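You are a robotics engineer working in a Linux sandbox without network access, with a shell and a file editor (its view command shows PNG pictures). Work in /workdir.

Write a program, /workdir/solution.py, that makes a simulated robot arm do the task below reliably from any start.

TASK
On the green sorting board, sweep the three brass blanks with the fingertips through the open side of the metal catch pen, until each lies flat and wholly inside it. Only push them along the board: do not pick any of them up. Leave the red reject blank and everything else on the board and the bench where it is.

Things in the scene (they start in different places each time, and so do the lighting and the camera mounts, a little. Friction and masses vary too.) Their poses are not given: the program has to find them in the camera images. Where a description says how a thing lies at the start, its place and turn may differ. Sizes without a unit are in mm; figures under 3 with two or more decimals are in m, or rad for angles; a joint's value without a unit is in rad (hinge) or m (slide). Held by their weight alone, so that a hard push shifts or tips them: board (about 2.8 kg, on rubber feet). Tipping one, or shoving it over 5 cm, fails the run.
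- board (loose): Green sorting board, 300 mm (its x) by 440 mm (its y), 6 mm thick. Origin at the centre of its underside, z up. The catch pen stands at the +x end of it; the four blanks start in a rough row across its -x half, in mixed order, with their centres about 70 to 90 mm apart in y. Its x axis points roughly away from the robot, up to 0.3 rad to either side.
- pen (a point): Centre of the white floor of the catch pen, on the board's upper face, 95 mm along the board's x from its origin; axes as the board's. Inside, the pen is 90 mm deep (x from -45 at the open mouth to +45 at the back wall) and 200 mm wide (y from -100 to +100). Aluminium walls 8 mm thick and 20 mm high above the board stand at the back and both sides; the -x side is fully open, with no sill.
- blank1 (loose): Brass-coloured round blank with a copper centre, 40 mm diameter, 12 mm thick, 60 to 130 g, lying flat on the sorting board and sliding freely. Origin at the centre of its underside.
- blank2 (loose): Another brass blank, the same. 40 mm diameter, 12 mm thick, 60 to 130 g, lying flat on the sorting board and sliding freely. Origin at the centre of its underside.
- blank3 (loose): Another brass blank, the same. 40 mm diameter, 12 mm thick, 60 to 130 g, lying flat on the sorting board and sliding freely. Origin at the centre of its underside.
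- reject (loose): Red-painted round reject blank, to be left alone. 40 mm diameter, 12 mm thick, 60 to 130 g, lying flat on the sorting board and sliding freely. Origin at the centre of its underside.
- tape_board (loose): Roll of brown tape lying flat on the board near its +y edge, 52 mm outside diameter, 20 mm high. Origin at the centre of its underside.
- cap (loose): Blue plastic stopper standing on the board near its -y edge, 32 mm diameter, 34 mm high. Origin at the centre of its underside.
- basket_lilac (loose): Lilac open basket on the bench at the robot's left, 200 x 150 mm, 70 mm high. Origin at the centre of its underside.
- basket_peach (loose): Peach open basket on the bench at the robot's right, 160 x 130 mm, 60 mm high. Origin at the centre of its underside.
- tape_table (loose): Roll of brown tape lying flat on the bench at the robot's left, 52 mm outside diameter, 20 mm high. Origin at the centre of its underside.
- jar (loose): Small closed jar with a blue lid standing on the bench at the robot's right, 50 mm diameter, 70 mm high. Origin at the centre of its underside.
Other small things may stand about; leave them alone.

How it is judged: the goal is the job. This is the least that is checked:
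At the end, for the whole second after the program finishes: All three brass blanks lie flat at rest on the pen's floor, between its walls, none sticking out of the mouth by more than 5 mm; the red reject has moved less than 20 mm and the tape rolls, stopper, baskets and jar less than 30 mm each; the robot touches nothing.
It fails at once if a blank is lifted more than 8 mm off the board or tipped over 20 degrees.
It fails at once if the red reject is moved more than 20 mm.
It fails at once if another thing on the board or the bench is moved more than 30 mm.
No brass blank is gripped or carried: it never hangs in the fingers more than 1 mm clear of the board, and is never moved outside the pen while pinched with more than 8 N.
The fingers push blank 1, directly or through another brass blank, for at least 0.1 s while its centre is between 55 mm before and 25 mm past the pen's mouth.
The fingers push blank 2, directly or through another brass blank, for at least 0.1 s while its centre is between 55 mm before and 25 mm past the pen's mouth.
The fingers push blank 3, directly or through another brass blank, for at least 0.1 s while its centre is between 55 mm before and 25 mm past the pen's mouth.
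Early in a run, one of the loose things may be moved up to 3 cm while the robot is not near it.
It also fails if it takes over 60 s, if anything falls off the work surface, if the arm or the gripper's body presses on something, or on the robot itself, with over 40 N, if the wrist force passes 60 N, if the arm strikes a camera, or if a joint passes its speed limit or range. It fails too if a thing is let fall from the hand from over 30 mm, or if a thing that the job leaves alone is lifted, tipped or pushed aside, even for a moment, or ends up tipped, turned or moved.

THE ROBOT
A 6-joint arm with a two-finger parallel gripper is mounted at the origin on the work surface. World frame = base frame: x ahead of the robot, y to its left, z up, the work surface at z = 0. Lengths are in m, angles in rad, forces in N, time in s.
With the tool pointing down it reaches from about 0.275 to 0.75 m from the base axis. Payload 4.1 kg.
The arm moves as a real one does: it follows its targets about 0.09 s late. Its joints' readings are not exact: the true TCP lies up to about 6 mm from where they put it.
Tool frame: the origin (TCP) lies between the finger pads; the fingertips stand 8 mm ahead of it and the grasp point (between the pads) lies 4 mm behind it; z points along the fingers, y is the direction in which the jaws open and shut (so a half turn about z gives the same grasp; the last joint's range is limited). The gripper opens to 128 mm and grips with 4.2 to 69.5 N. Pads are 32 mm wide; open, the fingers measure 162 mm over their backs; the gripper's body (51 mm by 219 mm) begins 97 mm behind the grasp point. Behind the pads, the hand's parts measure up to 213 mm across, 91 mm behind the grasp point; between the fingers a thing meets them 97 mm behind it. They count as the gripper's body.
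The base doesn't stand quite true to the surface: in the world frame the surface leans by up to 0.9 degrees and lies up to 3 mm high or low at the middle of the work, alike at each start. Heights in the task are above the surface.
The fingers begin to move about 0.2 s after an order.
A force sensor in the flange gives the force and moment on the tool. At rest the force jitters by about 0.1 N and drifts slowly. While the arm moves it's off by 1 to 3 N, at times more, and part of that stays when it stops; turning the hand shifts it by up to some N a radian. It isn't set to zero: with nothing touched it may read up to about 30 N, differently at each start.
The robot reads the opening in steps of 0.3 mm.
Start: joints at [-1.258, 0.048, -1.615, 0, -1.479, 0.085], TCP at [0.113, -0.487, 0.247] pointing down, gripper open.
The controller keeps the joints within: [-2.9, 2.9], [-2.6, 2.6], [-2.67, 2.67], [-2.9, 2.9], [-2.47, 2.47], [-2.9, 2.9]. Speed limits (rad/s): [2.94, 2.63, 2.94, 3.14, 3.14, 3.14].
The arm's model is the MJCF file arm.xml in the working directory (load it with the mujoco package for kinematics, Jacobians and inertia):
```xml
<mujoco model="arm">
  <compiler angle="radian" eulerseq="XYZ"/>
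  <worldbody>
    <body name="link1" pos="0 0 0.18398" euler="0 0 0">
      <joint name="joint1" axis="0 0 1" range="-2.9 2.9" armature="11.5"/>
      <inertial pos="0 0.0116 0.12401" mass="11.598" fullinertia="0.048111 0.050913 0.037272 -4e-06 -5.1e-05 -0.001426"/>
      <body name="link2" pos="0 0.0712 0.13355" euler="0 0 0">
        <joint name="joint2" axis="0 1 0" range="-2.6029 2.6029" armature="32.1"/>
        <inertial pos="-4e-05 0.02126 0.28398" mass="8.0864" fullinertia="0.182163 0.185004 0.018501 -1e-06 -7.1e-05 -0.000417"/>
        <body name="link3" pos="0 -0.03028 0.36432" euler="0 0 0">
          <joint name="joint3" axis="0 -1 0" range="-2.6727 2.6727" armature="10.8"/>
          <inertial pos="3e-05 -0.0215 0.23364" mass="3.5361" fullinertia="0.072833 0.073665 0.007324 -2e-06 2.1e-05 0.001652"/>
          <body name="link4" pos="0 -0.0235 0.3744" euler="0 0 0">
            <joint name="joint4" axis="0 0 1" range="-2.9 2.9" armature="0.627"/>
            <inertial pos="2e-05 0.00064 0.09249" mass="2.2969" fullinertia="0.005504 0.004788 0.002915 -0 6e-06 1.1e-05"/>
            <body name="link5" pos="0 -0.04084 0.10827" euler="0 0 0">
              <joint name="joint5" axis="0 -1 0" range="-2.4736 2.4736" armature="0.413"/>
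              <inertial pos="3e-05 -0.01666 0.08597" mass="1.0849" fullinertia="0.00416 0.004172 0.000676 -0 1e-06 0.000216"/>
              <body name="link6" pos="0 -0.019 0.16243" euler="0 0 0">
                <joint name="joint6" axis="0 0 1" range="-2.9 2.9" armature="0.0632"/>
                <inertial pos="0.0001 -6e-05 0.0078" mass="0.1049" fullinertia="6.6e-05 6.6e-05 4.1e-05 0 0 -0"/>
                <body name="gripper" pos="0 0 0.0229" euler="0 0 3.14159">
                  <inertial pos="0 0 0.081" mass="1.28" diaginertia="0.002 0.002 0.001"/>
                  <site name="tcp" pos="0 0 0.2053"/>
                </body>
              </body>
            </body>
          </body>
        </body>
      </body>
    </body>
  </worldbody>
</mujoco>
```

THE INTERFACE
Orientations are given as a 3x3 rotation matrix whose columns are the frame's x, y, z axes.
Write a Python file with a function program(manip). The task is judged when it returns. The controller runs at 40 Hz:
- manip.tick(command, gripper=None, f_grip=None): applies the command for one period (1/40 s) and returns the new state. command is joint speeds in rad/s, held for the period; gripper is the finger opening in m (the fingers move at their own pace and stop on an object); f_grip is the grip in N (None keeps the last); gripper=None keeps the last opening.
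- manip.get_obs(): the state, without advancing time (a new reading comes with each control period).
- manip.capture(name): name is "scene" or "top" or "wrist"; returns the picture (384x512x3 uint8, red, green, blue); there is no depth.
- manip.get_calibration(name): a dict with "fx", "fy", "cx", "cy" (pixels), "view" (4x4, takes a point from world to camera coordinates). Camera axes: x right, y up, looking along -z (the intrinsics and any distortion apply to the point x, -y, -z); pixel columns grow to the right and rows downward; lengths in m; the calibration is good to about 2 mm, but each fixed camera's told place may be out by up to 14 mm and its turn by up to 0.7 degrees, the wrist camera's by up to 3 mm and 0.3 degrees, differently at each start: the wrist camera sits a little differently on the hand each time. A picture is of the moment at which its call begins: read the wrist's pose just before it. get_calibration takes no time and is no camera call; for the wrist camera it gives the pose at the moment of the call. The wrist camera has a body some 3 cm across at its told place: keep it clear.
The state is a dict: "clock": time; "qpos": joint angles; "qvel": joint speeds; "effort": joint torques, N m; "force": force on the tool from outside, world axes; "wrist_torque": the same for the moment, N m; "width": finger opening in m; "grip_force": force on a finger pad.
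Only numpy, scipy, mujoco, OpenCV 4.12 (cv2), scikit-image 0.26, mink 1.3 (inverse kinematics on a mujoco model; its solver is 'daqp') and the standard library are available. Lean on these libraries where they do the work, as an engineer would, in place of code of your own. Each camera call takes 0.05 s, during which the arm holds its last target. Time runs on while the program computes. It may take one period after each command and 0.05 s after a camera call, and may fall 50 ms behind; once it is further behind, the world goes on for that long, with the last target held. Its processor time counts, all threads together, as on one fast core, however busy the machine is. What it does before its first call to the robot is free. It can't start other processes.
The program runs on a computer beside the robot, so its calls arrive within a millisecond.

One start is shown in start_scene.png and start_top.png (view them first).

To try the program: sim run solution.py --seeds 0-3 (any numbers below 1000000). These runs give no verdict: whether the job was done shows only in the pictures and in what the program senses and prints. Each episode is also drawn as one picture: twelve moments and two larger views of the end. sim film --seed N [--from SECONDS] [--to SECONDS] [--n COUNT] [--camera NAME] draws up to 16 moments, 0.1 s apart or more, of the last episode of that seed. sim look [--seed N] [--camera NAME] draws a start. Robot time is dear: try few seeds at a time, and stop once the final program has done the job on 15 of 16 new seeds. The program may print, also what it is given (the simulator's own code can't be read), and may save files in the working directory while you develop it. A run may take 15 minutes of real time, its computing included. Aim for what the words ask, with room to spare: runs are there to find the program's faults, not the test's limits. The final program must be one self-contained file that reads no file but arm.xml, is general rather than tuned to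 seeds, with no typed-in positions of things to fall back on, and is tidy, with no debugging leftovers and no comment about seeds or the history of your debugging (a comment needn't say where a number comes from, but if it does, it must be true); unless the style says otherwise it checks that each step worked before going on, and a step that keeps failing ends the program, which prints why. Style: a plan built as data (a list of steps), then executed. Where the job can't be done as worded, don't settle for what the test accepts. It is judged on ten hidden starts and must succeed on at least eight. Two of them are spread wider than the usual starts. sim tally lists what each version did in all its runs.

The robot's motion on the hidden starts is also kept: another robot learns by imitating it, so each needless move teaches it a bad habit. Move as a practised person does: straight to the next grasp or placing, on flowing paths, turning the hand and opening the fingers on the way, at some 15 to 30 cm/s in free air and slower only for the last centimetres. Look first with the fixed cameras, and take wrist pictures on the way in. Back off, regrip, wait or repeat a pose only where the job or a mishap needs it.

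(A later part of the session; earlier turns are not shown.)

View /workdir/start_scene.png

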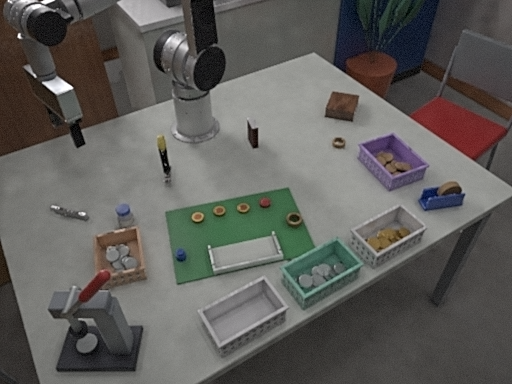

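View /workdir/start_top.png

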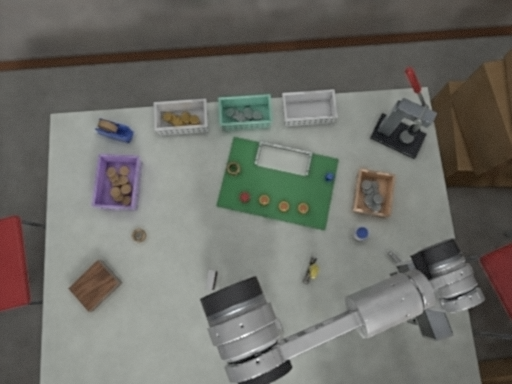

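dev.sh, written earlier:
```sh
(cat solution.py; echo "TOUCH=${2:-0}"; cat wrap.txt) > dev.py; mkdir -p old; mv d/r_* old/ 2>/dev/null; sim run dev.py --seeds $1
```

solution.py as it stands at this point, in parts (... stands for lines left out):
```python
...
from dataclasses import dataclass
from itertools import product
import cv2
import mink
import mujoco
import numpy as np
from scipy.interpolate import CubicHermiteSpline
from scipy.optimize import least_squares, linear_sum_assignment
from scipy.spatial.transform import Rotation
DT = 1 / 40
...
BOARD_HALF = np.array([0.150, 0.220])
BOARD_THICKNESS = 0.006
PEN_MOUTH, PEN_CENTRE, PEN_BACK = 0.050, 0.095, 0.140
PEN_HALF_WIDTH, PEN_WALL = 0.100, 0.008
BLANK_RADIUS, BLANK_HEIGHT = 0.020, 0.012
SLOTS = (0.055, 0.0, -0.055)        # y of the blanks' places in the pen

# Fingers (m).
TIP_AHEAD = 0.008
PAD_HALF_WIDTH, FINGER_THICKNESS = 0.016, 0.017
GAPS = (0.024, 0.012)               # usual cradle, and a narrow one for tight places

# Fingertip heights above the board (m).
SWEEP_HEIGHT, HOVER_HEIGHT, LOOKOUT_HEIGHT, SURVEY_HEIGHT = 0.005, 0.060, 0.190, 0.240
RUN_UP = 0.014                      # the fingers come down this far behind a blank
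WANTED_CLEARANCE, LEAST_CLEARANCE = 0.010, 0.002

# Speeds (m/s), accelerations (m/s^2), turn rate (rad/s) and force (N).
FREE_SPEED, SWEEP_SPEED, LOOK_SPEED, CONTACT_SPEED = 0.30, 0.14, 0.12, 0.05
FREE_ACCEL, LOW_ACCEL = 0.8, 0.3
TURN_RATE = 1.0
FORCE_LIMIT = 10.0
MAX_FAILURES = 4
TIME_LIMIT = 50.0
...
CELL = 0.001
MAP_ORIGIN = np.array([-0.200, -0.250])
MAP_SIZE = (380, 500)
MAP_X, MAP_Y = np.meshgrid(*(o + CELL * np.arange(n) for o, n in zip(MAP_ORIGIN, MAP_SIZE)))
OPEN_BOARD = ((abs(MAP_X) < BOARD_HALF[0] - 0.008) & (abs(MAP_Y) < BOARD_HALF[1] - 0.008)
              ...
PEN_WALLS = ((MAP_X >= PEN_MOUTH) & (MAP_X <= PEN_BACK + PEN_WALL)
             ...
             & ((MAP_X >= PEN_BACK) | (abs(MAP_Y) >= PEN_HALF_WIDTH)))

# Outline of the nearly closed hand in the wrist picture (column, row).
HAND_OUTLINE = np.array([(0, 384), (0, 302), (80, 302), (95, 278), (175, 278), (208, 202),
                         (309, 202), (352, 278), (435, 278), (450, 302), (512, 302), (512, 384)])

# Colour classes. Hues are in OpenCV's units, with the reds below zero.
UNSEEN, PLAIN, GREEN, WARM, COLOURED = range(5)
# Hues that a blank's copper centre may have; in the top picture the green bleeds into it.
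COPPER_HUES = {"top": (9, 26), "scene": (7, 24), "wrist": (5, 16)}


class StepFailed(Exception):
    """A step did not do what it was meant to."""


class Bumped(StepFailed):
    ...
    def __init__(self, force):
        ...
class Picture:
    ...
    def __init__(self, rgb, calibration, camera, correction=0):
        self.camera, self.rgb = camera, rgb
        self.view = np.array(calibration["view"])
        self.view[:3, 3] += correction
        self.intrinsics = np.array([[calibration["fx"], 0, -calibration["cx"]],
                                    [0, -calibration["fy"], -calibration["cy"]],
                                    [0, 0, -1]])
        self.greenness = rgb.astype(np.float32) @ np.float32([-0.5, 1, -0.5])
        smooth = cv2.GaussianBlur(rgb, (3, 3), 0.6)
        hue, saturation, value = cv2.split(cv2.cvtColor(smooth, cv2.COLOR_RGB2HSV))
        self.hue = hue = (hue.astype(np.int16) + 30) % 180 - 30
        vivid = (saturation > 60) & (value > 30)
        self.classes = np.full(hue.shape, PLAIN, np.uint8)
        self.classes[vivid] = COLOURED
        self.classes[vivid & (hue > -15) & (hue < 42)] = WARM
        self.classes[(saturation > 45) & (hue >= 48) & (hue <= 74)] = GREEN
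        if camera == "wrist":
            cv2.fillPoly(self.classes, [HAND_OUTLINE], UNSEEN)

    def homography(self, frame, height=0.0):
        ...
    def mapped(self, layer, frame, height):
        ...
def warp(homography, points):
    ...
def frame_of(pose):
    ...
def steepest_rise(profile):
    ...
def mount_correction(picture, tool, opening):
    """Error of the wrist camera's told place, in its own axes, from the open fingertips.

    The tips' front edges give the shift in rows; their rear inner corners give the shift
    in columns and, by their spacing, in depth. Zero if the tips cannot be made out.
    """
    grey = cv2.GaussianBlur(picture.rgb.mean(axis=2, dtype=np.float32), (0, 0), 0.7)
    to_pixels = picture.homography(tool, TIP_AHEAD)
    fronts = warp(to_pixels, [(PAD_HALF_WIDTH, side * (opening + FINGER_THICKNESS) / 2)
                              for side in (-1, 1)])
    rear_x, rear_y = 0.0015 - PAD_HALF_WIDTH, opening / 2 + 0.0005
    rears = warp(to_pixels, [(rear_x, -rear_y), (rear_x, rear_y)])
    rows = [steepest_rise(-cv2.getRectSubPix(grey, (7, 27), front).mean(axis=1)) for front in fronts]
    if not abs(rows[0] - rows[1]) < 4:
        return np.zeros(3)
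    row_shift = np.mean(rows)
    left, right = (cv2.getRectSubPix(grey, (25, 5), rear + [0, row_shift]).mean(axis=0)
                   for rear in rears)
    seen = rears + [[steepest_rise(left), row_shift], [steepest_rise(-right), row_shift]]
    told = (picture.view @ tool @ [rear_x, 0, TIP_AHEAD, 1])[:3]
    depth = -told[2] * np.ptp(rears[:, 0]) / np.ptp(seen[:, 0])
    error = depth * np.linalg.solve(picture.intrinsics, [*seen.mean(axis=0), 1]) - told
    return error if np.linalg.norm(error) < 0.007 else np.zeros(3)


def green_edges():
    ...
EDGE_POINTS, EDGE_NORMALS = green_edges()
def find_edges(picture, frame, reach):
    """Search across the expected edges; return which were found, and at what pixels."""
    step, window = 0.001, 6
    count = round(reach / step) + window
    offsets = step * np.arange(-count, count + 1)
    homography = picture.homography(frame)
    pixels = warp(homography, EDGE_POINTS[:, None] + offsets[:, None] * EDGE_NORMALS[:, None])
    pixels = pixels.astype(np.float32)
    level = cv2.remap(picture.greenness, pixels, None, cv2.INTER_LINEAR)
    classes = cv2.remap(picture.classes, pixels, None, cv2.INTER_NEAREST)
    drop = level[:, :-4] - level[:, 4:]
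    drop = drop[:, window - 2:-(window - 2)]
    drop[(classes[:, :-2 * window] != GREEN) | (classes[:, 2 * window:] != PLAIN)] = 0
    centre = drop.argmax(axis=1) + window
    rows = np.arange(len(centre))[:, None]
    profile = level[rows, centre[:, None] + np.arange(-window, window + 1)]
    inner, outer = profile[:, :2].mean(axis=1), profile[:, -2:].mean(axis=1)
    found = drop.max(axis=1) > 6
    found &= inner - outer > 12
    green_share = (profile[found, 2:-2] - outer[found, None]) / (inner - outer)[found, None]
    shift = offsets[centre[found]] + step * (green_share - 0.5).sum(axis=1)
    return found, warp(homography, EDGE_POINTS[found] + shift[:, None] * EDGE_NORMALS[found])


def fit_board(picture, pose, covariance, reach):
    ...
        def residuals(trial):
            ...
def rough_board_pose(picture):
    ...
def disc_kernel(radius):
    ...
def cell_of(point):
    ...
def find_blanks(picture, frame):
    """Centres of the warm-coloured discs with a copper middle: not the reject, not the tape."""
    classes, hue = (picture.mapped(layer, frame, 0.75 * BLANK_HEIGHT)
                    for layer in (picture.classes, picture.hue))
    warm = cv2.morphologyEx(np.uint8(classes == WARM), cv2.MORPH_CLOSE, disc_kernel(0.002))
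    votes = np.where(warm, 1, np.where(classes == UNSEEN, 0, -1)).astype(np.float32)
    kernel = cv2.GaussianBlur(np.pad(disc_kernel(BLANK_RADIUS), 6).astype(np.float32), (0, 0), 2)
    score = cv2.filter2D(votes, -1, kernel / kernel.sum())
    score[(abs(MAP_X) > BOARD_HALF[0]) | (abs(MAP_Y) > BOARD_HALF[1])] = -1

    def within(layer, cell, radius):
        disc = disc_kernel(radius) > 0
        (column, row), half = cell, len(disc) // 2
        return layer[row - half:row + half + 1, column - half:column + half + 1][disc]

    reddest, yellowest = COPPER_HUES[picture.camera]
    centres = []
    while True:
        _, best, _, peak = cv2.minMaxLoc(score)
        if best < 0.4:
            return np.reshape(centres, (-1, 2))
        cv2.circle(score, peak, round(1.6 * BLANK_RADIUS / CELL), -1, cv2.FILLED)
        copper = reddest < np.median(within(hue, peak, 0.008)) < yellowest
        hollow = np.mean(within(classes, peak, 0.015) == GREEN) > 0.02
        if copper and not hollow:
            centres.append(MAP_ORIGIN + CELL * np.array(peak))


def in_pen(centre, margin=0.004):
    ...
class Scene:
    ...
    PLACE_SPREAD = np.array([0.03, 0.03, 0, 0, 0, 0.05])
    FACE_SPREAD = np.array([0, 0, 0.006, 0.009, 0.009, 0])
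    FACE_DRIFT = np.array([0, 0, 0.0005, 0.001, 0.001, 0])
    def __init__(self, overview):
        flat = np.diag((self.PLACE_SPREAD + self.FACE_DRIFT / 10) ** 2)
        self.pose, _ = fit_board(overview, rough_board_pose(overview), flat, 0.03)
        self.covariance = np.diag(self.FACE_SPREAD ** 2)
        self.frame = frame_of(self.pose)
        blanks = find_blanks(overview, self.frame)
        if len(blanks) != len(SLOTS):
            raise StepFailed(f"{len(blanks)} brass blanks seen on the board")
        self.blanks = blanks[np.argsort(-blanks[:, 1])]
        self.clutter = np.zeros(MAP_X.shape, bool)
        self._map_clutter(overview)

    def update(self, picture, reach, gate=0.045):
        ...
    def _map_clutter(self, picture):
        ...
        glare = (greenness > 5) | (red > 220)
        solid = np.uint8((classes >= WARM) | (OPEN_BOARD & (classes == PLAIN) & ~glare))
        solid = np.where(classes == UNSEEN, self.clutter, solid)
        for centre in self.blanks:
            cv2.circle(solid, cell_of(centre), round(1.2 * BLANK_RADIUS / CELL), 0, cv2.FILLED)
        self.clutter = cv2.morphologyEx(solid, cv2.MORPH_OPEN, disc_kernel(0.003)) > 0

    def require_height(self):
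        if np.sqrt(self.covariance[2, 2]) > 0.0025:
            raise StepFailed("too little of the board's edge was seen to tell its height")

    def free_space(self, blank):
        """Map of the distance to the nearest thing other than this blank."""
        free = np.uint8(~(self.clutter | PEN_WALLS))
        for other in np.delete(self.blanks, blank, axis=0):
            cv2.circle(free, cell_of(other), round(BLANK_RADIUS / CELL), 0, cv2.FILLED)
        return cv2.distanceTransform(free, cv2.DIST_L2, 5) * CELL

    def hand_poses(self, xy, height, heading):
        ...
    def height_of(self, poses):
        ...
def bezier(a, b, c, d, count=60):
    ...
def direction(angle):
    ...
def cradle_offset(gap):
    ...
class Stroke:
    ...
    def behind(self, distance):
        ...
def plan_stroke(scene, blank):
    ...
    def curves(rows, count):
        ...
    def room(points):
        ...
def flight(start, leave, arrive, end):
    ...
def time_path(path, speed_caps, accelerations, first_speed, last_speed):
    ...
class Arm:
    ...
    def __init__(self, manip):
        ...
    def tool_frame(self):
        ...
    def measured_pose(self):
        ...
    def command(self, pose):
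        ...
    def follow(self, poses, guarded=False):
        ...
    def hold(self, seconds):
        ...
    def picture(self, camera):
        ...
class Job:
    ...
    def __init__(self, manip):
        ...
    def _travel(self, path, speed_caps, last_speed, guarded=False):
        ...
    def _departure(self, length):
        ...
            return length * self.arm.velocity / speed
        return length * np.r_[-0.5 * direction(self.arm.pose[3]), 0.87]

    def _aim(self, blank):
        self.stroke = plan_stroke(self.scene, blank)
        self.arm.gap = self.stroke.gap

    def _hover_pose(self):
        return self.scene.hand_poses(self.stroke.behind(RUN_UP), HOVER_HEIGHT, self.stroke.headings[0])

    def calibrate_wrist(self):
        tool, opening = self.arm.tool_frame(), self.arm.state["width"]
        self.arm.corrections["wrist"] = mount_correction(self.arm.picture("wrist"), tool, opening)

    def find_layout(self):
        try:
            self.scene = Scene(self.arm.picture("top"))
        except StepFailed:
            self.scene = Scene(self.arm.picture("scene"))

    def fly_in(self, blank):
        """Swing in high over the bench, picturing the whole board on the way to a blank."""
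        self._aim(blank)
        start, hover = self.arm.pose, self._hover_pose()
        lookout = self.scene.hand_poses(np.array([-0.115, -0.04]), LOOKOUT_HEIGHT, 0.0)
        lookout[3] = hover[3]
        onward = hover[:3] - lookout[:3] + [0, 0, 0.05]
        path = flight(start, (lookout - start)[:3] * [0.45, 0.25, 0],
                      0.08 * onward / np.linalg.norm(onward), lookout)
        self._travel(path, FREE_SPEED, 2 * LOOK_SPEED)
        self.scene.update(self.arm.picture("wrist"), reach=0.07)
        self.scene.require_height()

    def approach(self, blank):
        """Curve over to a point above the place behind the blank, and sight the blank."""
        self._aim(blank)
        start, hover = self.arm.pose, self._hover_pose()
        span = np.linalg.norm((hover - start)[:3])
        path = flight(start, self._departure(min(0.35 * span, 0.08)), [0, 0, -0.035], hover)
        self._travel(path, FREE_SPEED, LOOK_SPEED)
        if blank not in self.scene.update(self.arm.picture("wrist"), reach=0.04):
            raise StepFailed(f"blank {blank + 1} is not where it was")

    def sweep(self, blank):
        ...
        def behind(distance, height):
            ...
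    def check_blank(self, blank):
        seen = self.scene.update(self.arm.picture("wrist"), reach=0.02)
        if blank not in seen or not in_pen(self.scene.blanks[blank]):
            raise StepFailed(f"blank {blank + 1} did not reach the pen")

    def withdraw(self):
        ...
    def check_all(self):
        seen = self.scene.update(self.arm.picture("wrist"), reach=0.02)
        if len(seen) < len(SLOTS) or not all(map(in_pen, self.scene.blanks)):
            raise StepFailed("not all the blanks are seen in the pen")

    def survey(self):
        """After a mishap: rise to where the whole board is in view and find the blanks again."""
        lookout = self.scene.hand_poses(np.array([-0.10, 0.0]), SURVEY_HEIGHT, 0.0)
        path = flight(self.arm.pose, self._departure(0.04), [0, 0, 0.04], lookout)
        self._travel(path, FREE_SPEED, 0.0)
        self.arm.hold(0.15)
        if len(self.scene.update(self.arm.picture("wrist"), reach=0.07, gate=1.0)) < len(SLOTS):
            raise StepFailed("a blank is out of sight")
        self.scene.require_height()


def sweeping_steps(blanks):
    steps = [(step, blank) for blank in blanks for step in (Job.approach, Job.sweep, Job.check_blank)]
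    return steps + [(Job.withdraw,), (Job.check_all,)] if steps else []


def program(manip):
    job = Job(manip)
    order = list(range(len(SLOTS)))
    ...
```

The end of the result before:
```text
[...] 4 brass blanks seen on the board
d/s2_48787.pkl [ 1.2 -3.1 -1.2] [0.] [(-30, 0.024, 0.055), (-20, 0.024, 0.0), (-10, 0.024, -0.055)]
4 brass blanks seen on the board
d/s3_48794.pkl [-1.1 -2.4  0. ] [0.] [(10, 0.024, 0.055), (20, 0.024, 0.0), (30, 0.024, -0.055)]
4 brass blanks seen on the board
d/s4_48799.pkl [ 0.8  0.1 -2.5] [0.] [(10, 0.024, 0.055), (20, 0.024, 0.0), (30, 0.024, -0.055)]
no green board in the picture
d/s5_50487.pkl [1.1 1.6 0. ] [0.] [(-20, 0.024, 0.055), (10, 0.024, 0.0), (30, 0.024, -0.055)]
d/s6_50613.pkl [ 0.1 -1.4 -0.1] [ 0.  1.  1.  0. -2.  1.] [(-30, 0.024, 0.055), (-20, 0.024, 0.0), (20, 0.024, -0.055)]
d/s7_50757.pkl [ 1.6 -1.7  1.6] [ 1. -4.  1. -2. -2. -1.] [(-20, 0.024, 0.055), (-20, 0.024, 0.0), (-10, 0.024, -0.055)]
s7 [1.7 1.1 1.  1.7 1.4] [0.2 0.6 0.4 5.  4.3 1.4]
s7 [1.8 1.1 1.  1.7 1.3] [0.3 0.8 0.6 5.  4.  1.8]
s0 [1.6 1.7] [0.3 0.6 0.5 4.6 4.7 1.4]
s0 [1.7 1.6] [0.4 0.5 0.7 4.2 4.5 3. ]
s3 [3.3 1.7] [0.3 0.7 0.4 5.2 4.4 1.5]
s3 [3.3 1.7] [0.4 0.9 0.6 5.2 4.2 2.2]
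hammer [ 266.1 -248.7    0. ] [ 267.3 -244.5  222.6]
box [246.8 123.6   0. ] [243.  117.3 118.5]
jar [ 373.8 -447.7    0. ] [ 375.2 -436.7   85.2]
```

```bash
cd /workdir; cat > off5.py <<'E'
import solution as S, pickle, glob, numpy as np, cv2
o=[];w=[]
for f in sorted(glob.glob('d/s*')):
    d=pickle.load(open(f,'rb'));p=S.Picture(*d['top'],'top');q=S.Picture(*d['scene'],'scene')
    A=np.array([[0,-.0015,.55],[-.0015,0,.3],[0,0,1]])
    w.append(cv2.warpPerspective(d['top'][0][...,::-1],p.homography(np.eye(4))@A,(450,290),flags=17))
    im=d['scene'][0][...,::-1].copy()
    for x,y in((.267,-.247),(.245,.12)):
        for z in(0,.1,.2):cv2.circle(im,np.int32(S.warp(q.homography(np.eye(4),z),[x,y])+.5),1,(0,0,255),-1)
    o.append(cv2.resize(im[95:215,130:300],(450,318),interpolation=cv2.INTER_CUBIC))
cv2.imwrite('m.png',np.vstack([np.hstack(o[:4]),np.hstack(w[:4]),np.hstack(o[4:8]),np.hstack(w[4:8])]))
E
python off5.py
```

View /workdir/m.png

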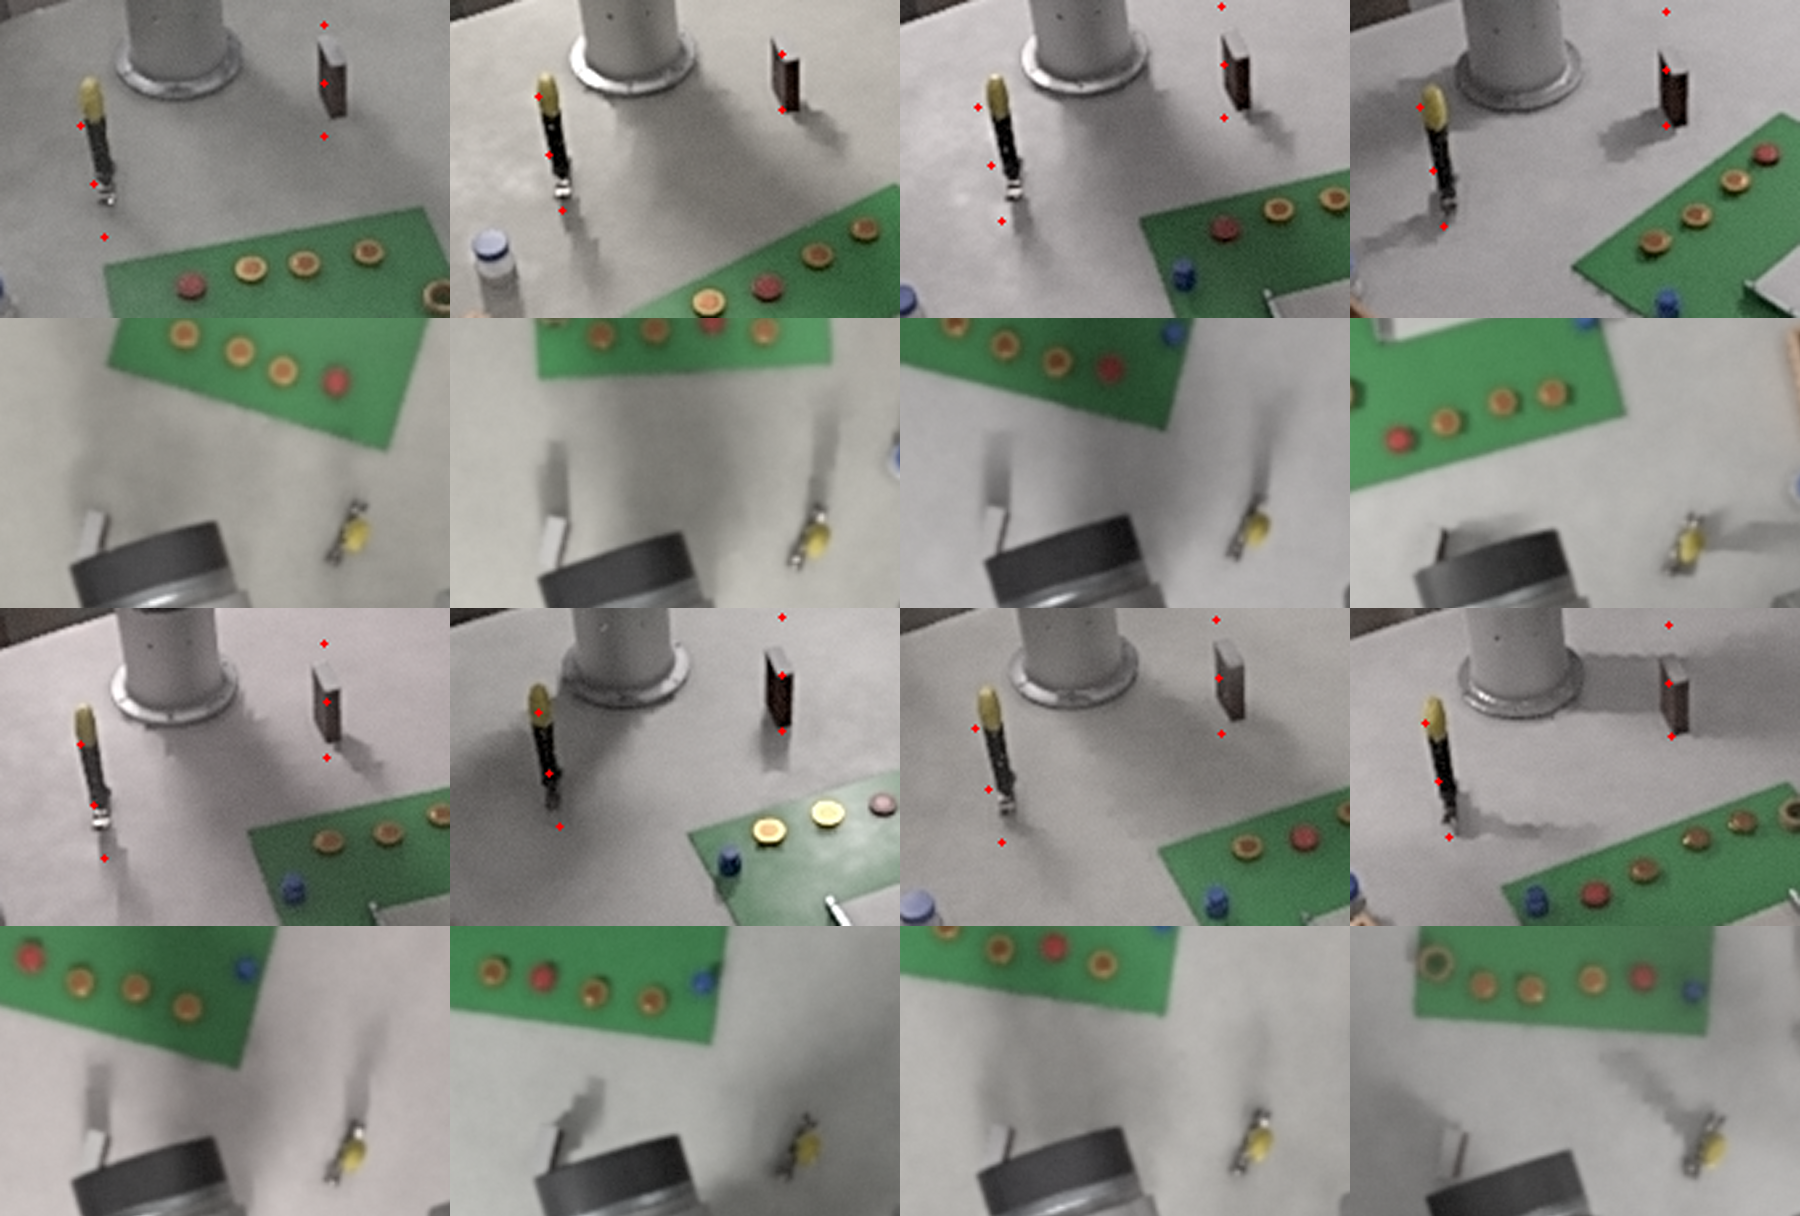

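```bash
cd /workdir; python - <<'E'
s=open('solution.py').read()
def rep(a,b):
    global s
    assert a in s,a
    s=s.replace(a,b)
def between(a,b,new):
    global s
    i=s.index(a);j=s.index(b,i);s=s[:i]+new+s[j:]
rep('{"top": (9, 26), "scene": (7, 24), "wrist": (5, 16)}','{"top": (9, 28), "wrist": (5, 33)}')
rep("# Hues that a blank's copper centre may have; in the top picture the green bleeds into it.","# Hues that a blank's copper centre may have: glare yellows it, and in the top picture\n# the green around bleeds in.")
rep("UNSEEN, PLAIN, GREEN, WARM, COLOURED = range(5)","UNSEEN, PLAIN, GLARE, GREEN, WARM, COLOURED = range(6)")
rep("        self.classes[vivid] = COLOURED\n","        self.classes[value > 240] = GLARE\n        self.classes[vivid] = COLOURED\n")
rep("(classes[:, 2 * window:] != PLAIN)","~np.isin(classes[:, 2 * window:], (PLAIN, GLARE))")
rep("""    votes = np.where(warm, 1, np.where(classes == UNSEEN, 0, -1)).astype(np.float32)
""","""    votes = np.select([warm > 0, classes == GLARE, classes == UNSEEN], [1, 0.5, 0], -1)
""")
rep("cv2.filter2D(votes, -1,","cv2.filter2D(votes.astype(np.float32), -1,")
rep("""        if copper and not hollow:""","""        if copper and not hollow and within(warm, peak, BLANK_RADIUS).mean() > 0.2:""")
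rep("SWEEP_HEIGHT, HOVER_HEIGHT, LOOKOUT_HEIGHT, SURVEY_HEIGHT = 0.005,","SWEEP_HEIGHT, HOVER_HEIGHT, LOOKOUT_HEIGHT, SURVEY_HEIGHT = 0.006,")
rep("PAD_HALF_WIDTH, FINGER_THICKNESS = 0.016, 0.017","PAD_HALF_WIDTH, TIP_HALF_WIDTH, FINGER_THICKNESS = 0.016, 0.0148, 0.017")
rep("[(PAD_HALF_WIDTH, side * (opening","[(TIP_HALF_WIDTH, side * (opening")
rep("rear_x, rear_y = 0.0015 - PAD_HALF_WIDTH, opening","rear_x, rear_y = -TIP_HALF_WIDTH, opening")
between("        blanks = find_blanks(overview","    def require_height",'''        self.blanks = np.zeros((0, 2))
        self.clutter = np.zeros(MAP_X.shape, bool)

    def track_board(self, picture, reach):
        """Refine the board's pose from a wrist picture, looking within reach of where it was."""
        loosened = self.covariance + np.diag((self.PLACE_SPREAD + self.FACE_DRIFT) ** 2)
        self.pose, self.covariance = fit_board(picture, self.pose, loosened, reach)
        self.frame = frame_of(self.pose)
        if np.sqrt(self.covariance[2, 2]) > 0.0025:
            raise StepFailed("too little of the board's edge was seen to tell its height")

    def list_blanks(self, picture):
        """Find all the blanks afresh, and number them from the +y side."""
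        found = find_blanks(picture, self.frame)
        if len(found) != len(SLOTS):
            raise StepFailed(f"{len(found)} brass blanks seen on the board")
        self.blanks = found[np.argsort(-found[:, 1])]
        self._map_clutter(picture)

    def track_blanks(self, picture):
        """Update the blanks seen near where they were expected; return their numbers."""
        gate = 0.045
        found = find_blanks(picture, self.frame)
        distance = np.linalg.norm(self.blanks[:, None] - found, axis=2).clip(max=gate)
        seen = set()
        for blank, match in zip(*linear_sum_assignment(distance)):
            if distance[blank, match] < gate:
                self.blanks[blank] = found[match]
                seen.add(blank)
        self._map_clutter(picture)
        return seen

    def _map_clutter(self, picture):
        classes, greenness = (picture.mapped(layer, self.frame, BLANK_HEIGHT / 2)
                              for layer in (picture.classes, picture.greenness))
        grey = OPEN_BOARD & (classes == PLAIN) & (greenness < 5)
        solid = np.uint8(np.where(classes == UNSEEN, self.clutter, grey | (classes >= WARM)))
        for centre in self.blanks:
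            cv2.circle(solid, cell_of(centre), round(1.2 * BLANK_RADIUS / CELL), 0, cv2.FILLED)
        self.clutter = cv2.morphologyEx(solid, cv2.MORPH_OPEN, disc_kernel(0.003)) > 0

''')
between("    def require_height","    def free_space","")
between("    def find_layout","    def approach",'''    def find_layout(self):
        picture = self.arm.picture("top")
        self.scene = Scene(picture)
        self.scene.list_blanks(picture)

    def fly_in(self, blank):
        """Swing round the base, high over the bench, and picture the whole board in passing."""
        self._aim(blank)
        start, hover = self.arm.pose, self._hover_pose()
        lookout = self.scene.hand_poses(np.array([-0.115, -0.04]), LOOKOUT_HEIGHT, 0.0)
        lookout[3] = hover[3]
        span = np.linalg.norm((lookout - start)[:3])
        round_base = direction(np.arctan2(start[1], start[0]) + np.radians(75))
        onward = hover[:3] - lookout[:3] + [0, 0, 0.05]
        path = flight(start, np.r_[0.45 * span * round_base, 0.03],
                      0.25 * span * onward / np.linalg.norm(onward), lookout)
        self._travel(path, FREE_SPEED, 2 * LOOK_SPEED)
        self._look(reach=0.07)

''')
rep('''    def _hover_pose''','''    def _look(self, reach):
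        picture = self.arm.picture("wrist")
        self.scene.track_board(picture, reach)
        return self.scene.track_blanks(picture)

    def _hover_pose''')
rep('self.scene.update(self.arm.picture("wrist"), reach=0.04)','self._look(reach=0.04)')
rep('self.scene.update(self.arm.picture("wrist"), reach=0.02)','self._look(reach=0.02)')
between("        if len(self.scene.update(","\n\ndef sweeping_steps",'''        picture = self.arm.picture("wrist")
        self.scene.track_board(picture, reach=0.07)
        self.scene.list_blanks(picture)
''')
rep('''again."""
''','''again."""
        self.arm.gap = GAPS[0]
''')
open('solution.py','w').write(s)
E
cat > ana.py <<'E'
import solution as S, pickle, glob, numpy as np, cv2, mujoco, sys
np.set_printoptions(precision=1,suppress=True,linewidth=190)
V=len(sys.argv)>1
m=mujoco.MjModel.from_xml_path('arm.xml');D=mujoco.MjData(m)
def FK(q):
    D.qpos[:]=q;mujoco.mj_kinematics(m,D);T=np.eye(4);T[:3,:3]=D.site_xmat[0].reshape(3,3);T[:3,3]=D.site_xpos[0];return T
def fk(q):
    T=FK(q);return np.r_[T[:3,3],np.arctan2(T[1,0],T[0,0])]
def others(p,sc):
    "centroids of red / tape / stopper pixels"
    c,h=(p.mapped(l,sc.frame,.01) for l in(p.classes,p.hue));r=[]
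    for mk in((c==S.WARM)&(h<4),(c==S.COLOURED)&(h>100)&(h<125)):
        mk=cv2.morphologyEx(np.uint8(mk&(abs(S.MAP_Y)<.24)&(abs(S.MAP_X)<.15)),cv2.MORPH_OPEN,np.ones((7,7)))>0
        r+= [S.MAP_X[mk].mean(),S.MAP_Y[mk].mean()] if mk.any() else [np.nan]*2
    return np.array(r)*1e3
rows=[];paths=np.full((900,1500,3),255,np.uint8)
for f in sorted(glob.glob('d/r_*')):
    E=pickle.load(open(f,'rb'));P=E['pics'];o=E['log'][0][0];cor=S.mount_correction(S.Picture(*P[0][1:3],'wrist'),FK(o['qpos']),.12837)
    p=S.Picture(*P[1][1:3],'top');sc=S.Scene(p);sc.list_blanks(p);print(f,'cor',cor*1e3,'top',sc.pose[[0,1,5]]*1e3,sc.blanks.ravel()*1e3)
    for k,(n,im,c,t) in enumerate(P[2:]):
        p=S.Picture(im,c,n,cor);sc.track_board(p,.07 if k==0 else .03);b=S.find_blanks(p,sc.frame)
        if V or k in(0,len(P)-3):print('  %.2f'%t,sc.pose*1e3,b[np.argsort(-b[:,1])].ravel()*1e3,'red,cap',others(p,sc))
    T=np.array([o['clock'] for o,_ in E['log']]);X=np.array([fk(o['qpos']) for o,_ in E['log']]);F=np.array([o['force'] for o,_ in E['log']])
    h=sc.height_of(X);low=h<.010;dh=np.linalg.norm(X[:,:2]-[.22,-.225],axis=1)
    print('  end %.1f'%T[-1],'npics',len(P),'low h',np.percentile(h[low]*1e3,[0,10,50,90]),'maxgap',np.diff(T).max().round(3),'hammer dist,z',dh.min().round(3),X[dh.argmin(),2].round(3))
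    rows.append(np.hstack([cv2.resize(p[1][...,::-1],(256,192),interpolation=cv2.INTER_AREA) for p in (P[2:10]+P[-1:]*8)[:8]]))
    v=np.linalg.norm(np.diff(X[:,:3],axis=0),axis=1)/np.diff(T)
    im=np.full((1100,1500,3),255,np.uint8)
    for y,col in ((v*1500,(0,0,255)),(h*2000,(255,0,0)),(X[:,3]*150+300,(0,150,0)),(np.linalg.norm(F-F[0],axis=1)*20,(0,0,0))):
        cv2.polylines(im,[np.int32(np.c_[T[:len(y)]*100,590-y])],False,col)
    B=(X[:,:3]-sc.frame[:3,3])@sc.frame[:3,:3]
    cv2.polylines(im,[np.int32(np.c_[500+B[:,0]*1800,1090-h*1800])],False,(0,0,0));cv2.polylines(im,[np.int32(np.c_[1100-B[:,1]*1200,750-B[:,0]*1200])],False,(200,0,200))
    cv2.imwrite('p.png',im)
cv2.imwrite('m.png',np.vstack(rows))
E
sh dev.sh 2-5 1; python ana.py v
```

View /workdir/m.png

View /workdir/p.png

```text
seed 2: ran (21.7 s)
  peaks (forces smoothed over 0.04 s; joint_speed as a share of its limit): {'wrist_N': 10.38, 'joint_speed': 0.32}
  printed:
    All three blanks are in the pen.
    touch mm 1.65
    touch mm 1.0
seed 3: ran (22.37 s)
  peaks (forces smoothed over 0.04 s; joint_speed as a share of its limit): {'wrist_N': 7.04, 'joint_speed': 0.33}
  printed:
    All three blanks are in the pen.
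    touch mm 1.49
    touch mm 0.1
seed 4: ran (22.25 s)
  peaks (forces smoothed over 0.04 s; joint_speed as a share of its limit): {'wrist_N': 9.08, 'joint_speed': 0.32}
  printed:
    All three blanks are in the pen.
    touch mm 1.62
    touch mm 0.11
seed 5: ran (22.62 s)
  peaks (forces smoothed over 0.04 s; joint_speed as a share of its limit): {'wrist_N': 6.97, 'joint_speed': 0.32}
  printed:
    All three blanks are in the pen.
    touch mm 2.34
    touch mm 0.84
seed 2 drawn, picture: /workdir/pics/film_15_2.png
seed 3 drawn, picture: /workdir/pics/film_15_3.png
seed 4 drawn, picture: /workdir/pics/film_15_4.png
seed 5 drawn, picture: /workdir/pics/film_15_5.png
4 run
d/r_1799214656671.pkl cor [ 0.7 -0.2 -0.1] top [619.  -44.7  50.6] [ -92.  122.  -86.   42.  -97. -121.]
  2.40 [623.7 -29.9   8.3  -0.5 -14.1  50.7] [ -92.  123.  -88.   42.  -98. -121.] red,cap [ -78.3  -44.3  -10.3 -195.6]
  3.38 [623.6 -27.9   8.3  -0.6 -14.3  52.5] [-92. 122. -88.  41.] red,cap [-78.4 -45.1   nan   nan]
  5.95 [622.3 -30.3   8.3  -0.7 -14.6  51.2] [95. 56.] red,cap [nan nan nan nan]
  7.35 [623.5 -28.7   8.4  -0.9 -15.2  51.5] [ -88.   41.  -98. -122.] red,cap [-78.2 -44.8   nan   nan]
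  9.85 [622.2 -28.5   8.6  -1.4 -15.3  51.5] [96. 54. 95. -1.] red,cap [nan nan nan nan]
  11.43 [623.2 -31.1   8.6  -1.2 -15.5  50.9] [ -98. -121.] red,cap [ -78.   -43.7   -8.2 -198.3]
  14.05 [622.2 -29.6   8.5  -1.4 -14.9  52.5] [ 96.  54.  95.   0.  95. -56.] red,cap [nan nan nan nan]
  14.95 [622.4 -29.3   8.8  -1.9 -14.6  52.3] [ 96.  54.  95.   0.  96. -56.] red,cap [   nan    nan  -17.  -201.7]
  end 14.9 npics 10 low h [4.1 4.6 5.5 6.5] maxgap 0.075 hammer dist,z 0.219 0.261
d/r_1799214656713.pkl cor [ 0.8  1.2 -3.2] top [ 535.   114.5 -261.2] [ -86.   43.  -73.  -40.  -81. -121.]
  2.83 [ 551.2  119.2    6.5    1.1  -11.6 -247.2] [ -88.   44.  -74.  -39.  -82. -122.] red,cap [ -71.2  125.6   -4.1 -196.5]
  3.50 [ 551.3  119.6    6.6    0.   -12.4 -246.9] [ -88.   44.  -75.  -40.  -83. -123.] red,cap [-71.2 125.9   nan   nan]
  5.95 [ 550.3  117.5    6.6   -0.   -12.4 -245.9] [93. 57.] red,cap [nan nan nan nan]
  7.42 [ 551.4  118.7    6.6    0.3  -13.4 -247.1] [ -75.  -39.  -83. -122.] red,cap [ -71.4  126.2   -3.1 -200.2]
  9.82 [ 550.7  118.6    6.7   -0.1  -13.5 -246.3] [94. 56. 93.  1.] red,cap [nan nan nan nan]
  11.38 [ 551.2  117.8    6.7   -0.2  -13.4 -247.5] [ -82. -122.] red,cap [   nan    nan   -2.4 -197.1]
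  13.90 [ 550.6  118.2    6.8   -0.4  -13.9 -245.9] [ 95.  55.  94.   0.  94. -54.] red,cap [nan nan nan nan]
  14.80 [ 550.9  118.5    7.    -1.   -14.7 -245.6] [ 32. 176.  94.  56.  94.   1.  95. -54.] red,cap [ -63.8  127.    -9.  -198.6]
  end 14.8 npics 10 low h [4.5 4.9 5.8 6.7] maxgap 0.075 hammer dist,z 0.152 0.282
d/r_1799214656932.pkl cor [ 1.2  2.5 -1.3] top [ 548.7  103.7 -141.1] [ -88.  118.  -97.  -34.  -97. -121.]
  2.75 [ 555.3  108.8    5.9   -0.2  -12.5 -129.1] [ -89.  121.  -99.  -33.  -99. -122.] red,cap [ -87.    46.2  -63.2 -195.2]
  3.70 [ 554.   110.4    5.9   -0.7  -13.  -128.2] [-89. 121. -99. -35.] red,cap [-87.2  45.9   nan   nan]
  6.25 [ 553.4  108.6    6.    -0.9  -13.6 -129.1] [93. 56.] red,cap [nan nan nan nan]
  7.78 [ 555.   108.3    6.    -0.7  -14.2 -129.5] [ -99.  -33.  -99. -122.] red,cap [ -87.1   47.   -62.7 -199.4]
  10.35 [ 553.9  108.6    6.1   -1.4  -14.2 -129.1] [94. 55. 93. -1.] red,cap [nan nan nan nan]
  11.93 [ 555.6  107.4    6.1   -1.4  -14.2 -129.7] [ -99. -121.] red,cap [ -87.1   47.3  -61.6 -196.9]
  14.57 [ 554.4  109.1    6.2   -1.5  -14.8 -128.3] [ 95.  54.  94.  -2.  95. -57.] red,cap [nan nan nan nan]
  15.47 [ 554.6  109.2    6.4   -2.3  -15.9 -128.3] [ 95.  54.  95.  -2.  96. -57.] red,cap [nan nan nan nan]
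  end 15.5 npics 10 low h [4.4 4.9 5.9 7. ] maxgap 0.075 hammer dist,z 0.163 0.263
d/r_1799214658451.pkl cor [ 1.2 -2.1 -2. ] top [ 580.6   78.3 -243.9] [-71. 124. -88.  43. -92. -39.]
  2.73 [ 569.9   78.5    6.2   -4.7  -11.5 -244.4] [-71. 123. -88.  43. -93. -38.] red,cap [ -82.6 -117.4  -11.4 -196.9]
  3.65 [ 568.8   79.2    6.3   -5.6  -12.1 -242.2] [-72. 122. -88.  42. -93. -39.] red,cap [nan nan nan nan]
  6.10 [ 568.3   78.1    6.4   -6.1  -13.1 -245. ] [94. 55.] red,cap [nan nan nan nan]
  7.50 [ 568.8   79.     6.5   -6.4  -13.4 -244.7] [-88.  42. -93. -39.] red,cap [ -82.5 -118.2    nan    nan]
  10.00 [ 568.9   79.1    6.5   -6.1  -13.7 -243.4] [94. 54. 94. -1.] red,cap [nan nan nan nan]
  11.43 [ 569.1   77.7    6.5   -6.   -13.9 -244.9] [-93. -38.] red,cap [ -82.4 -117.5  -13.4 -197.7]
  13.93 [ 568.8   77.7    6.5   -5.8  -14.4 -243.7] [ 95.  54.  94.   0.  93. -56.] red,cap [nan nan nan nan]
  14.82 [ 569.1   77.3    6.7   -5.5  -14.9 -244.1] [ 95.  55.  94.   1.  94. -55.] red,cap [   nan    nan  -15.6 -200.5]
  end 14.8 npics 10 low h [4.3 4.9 5.8 6.8] maxgap 0.075 hammer dist,z 0.167 0.262
```

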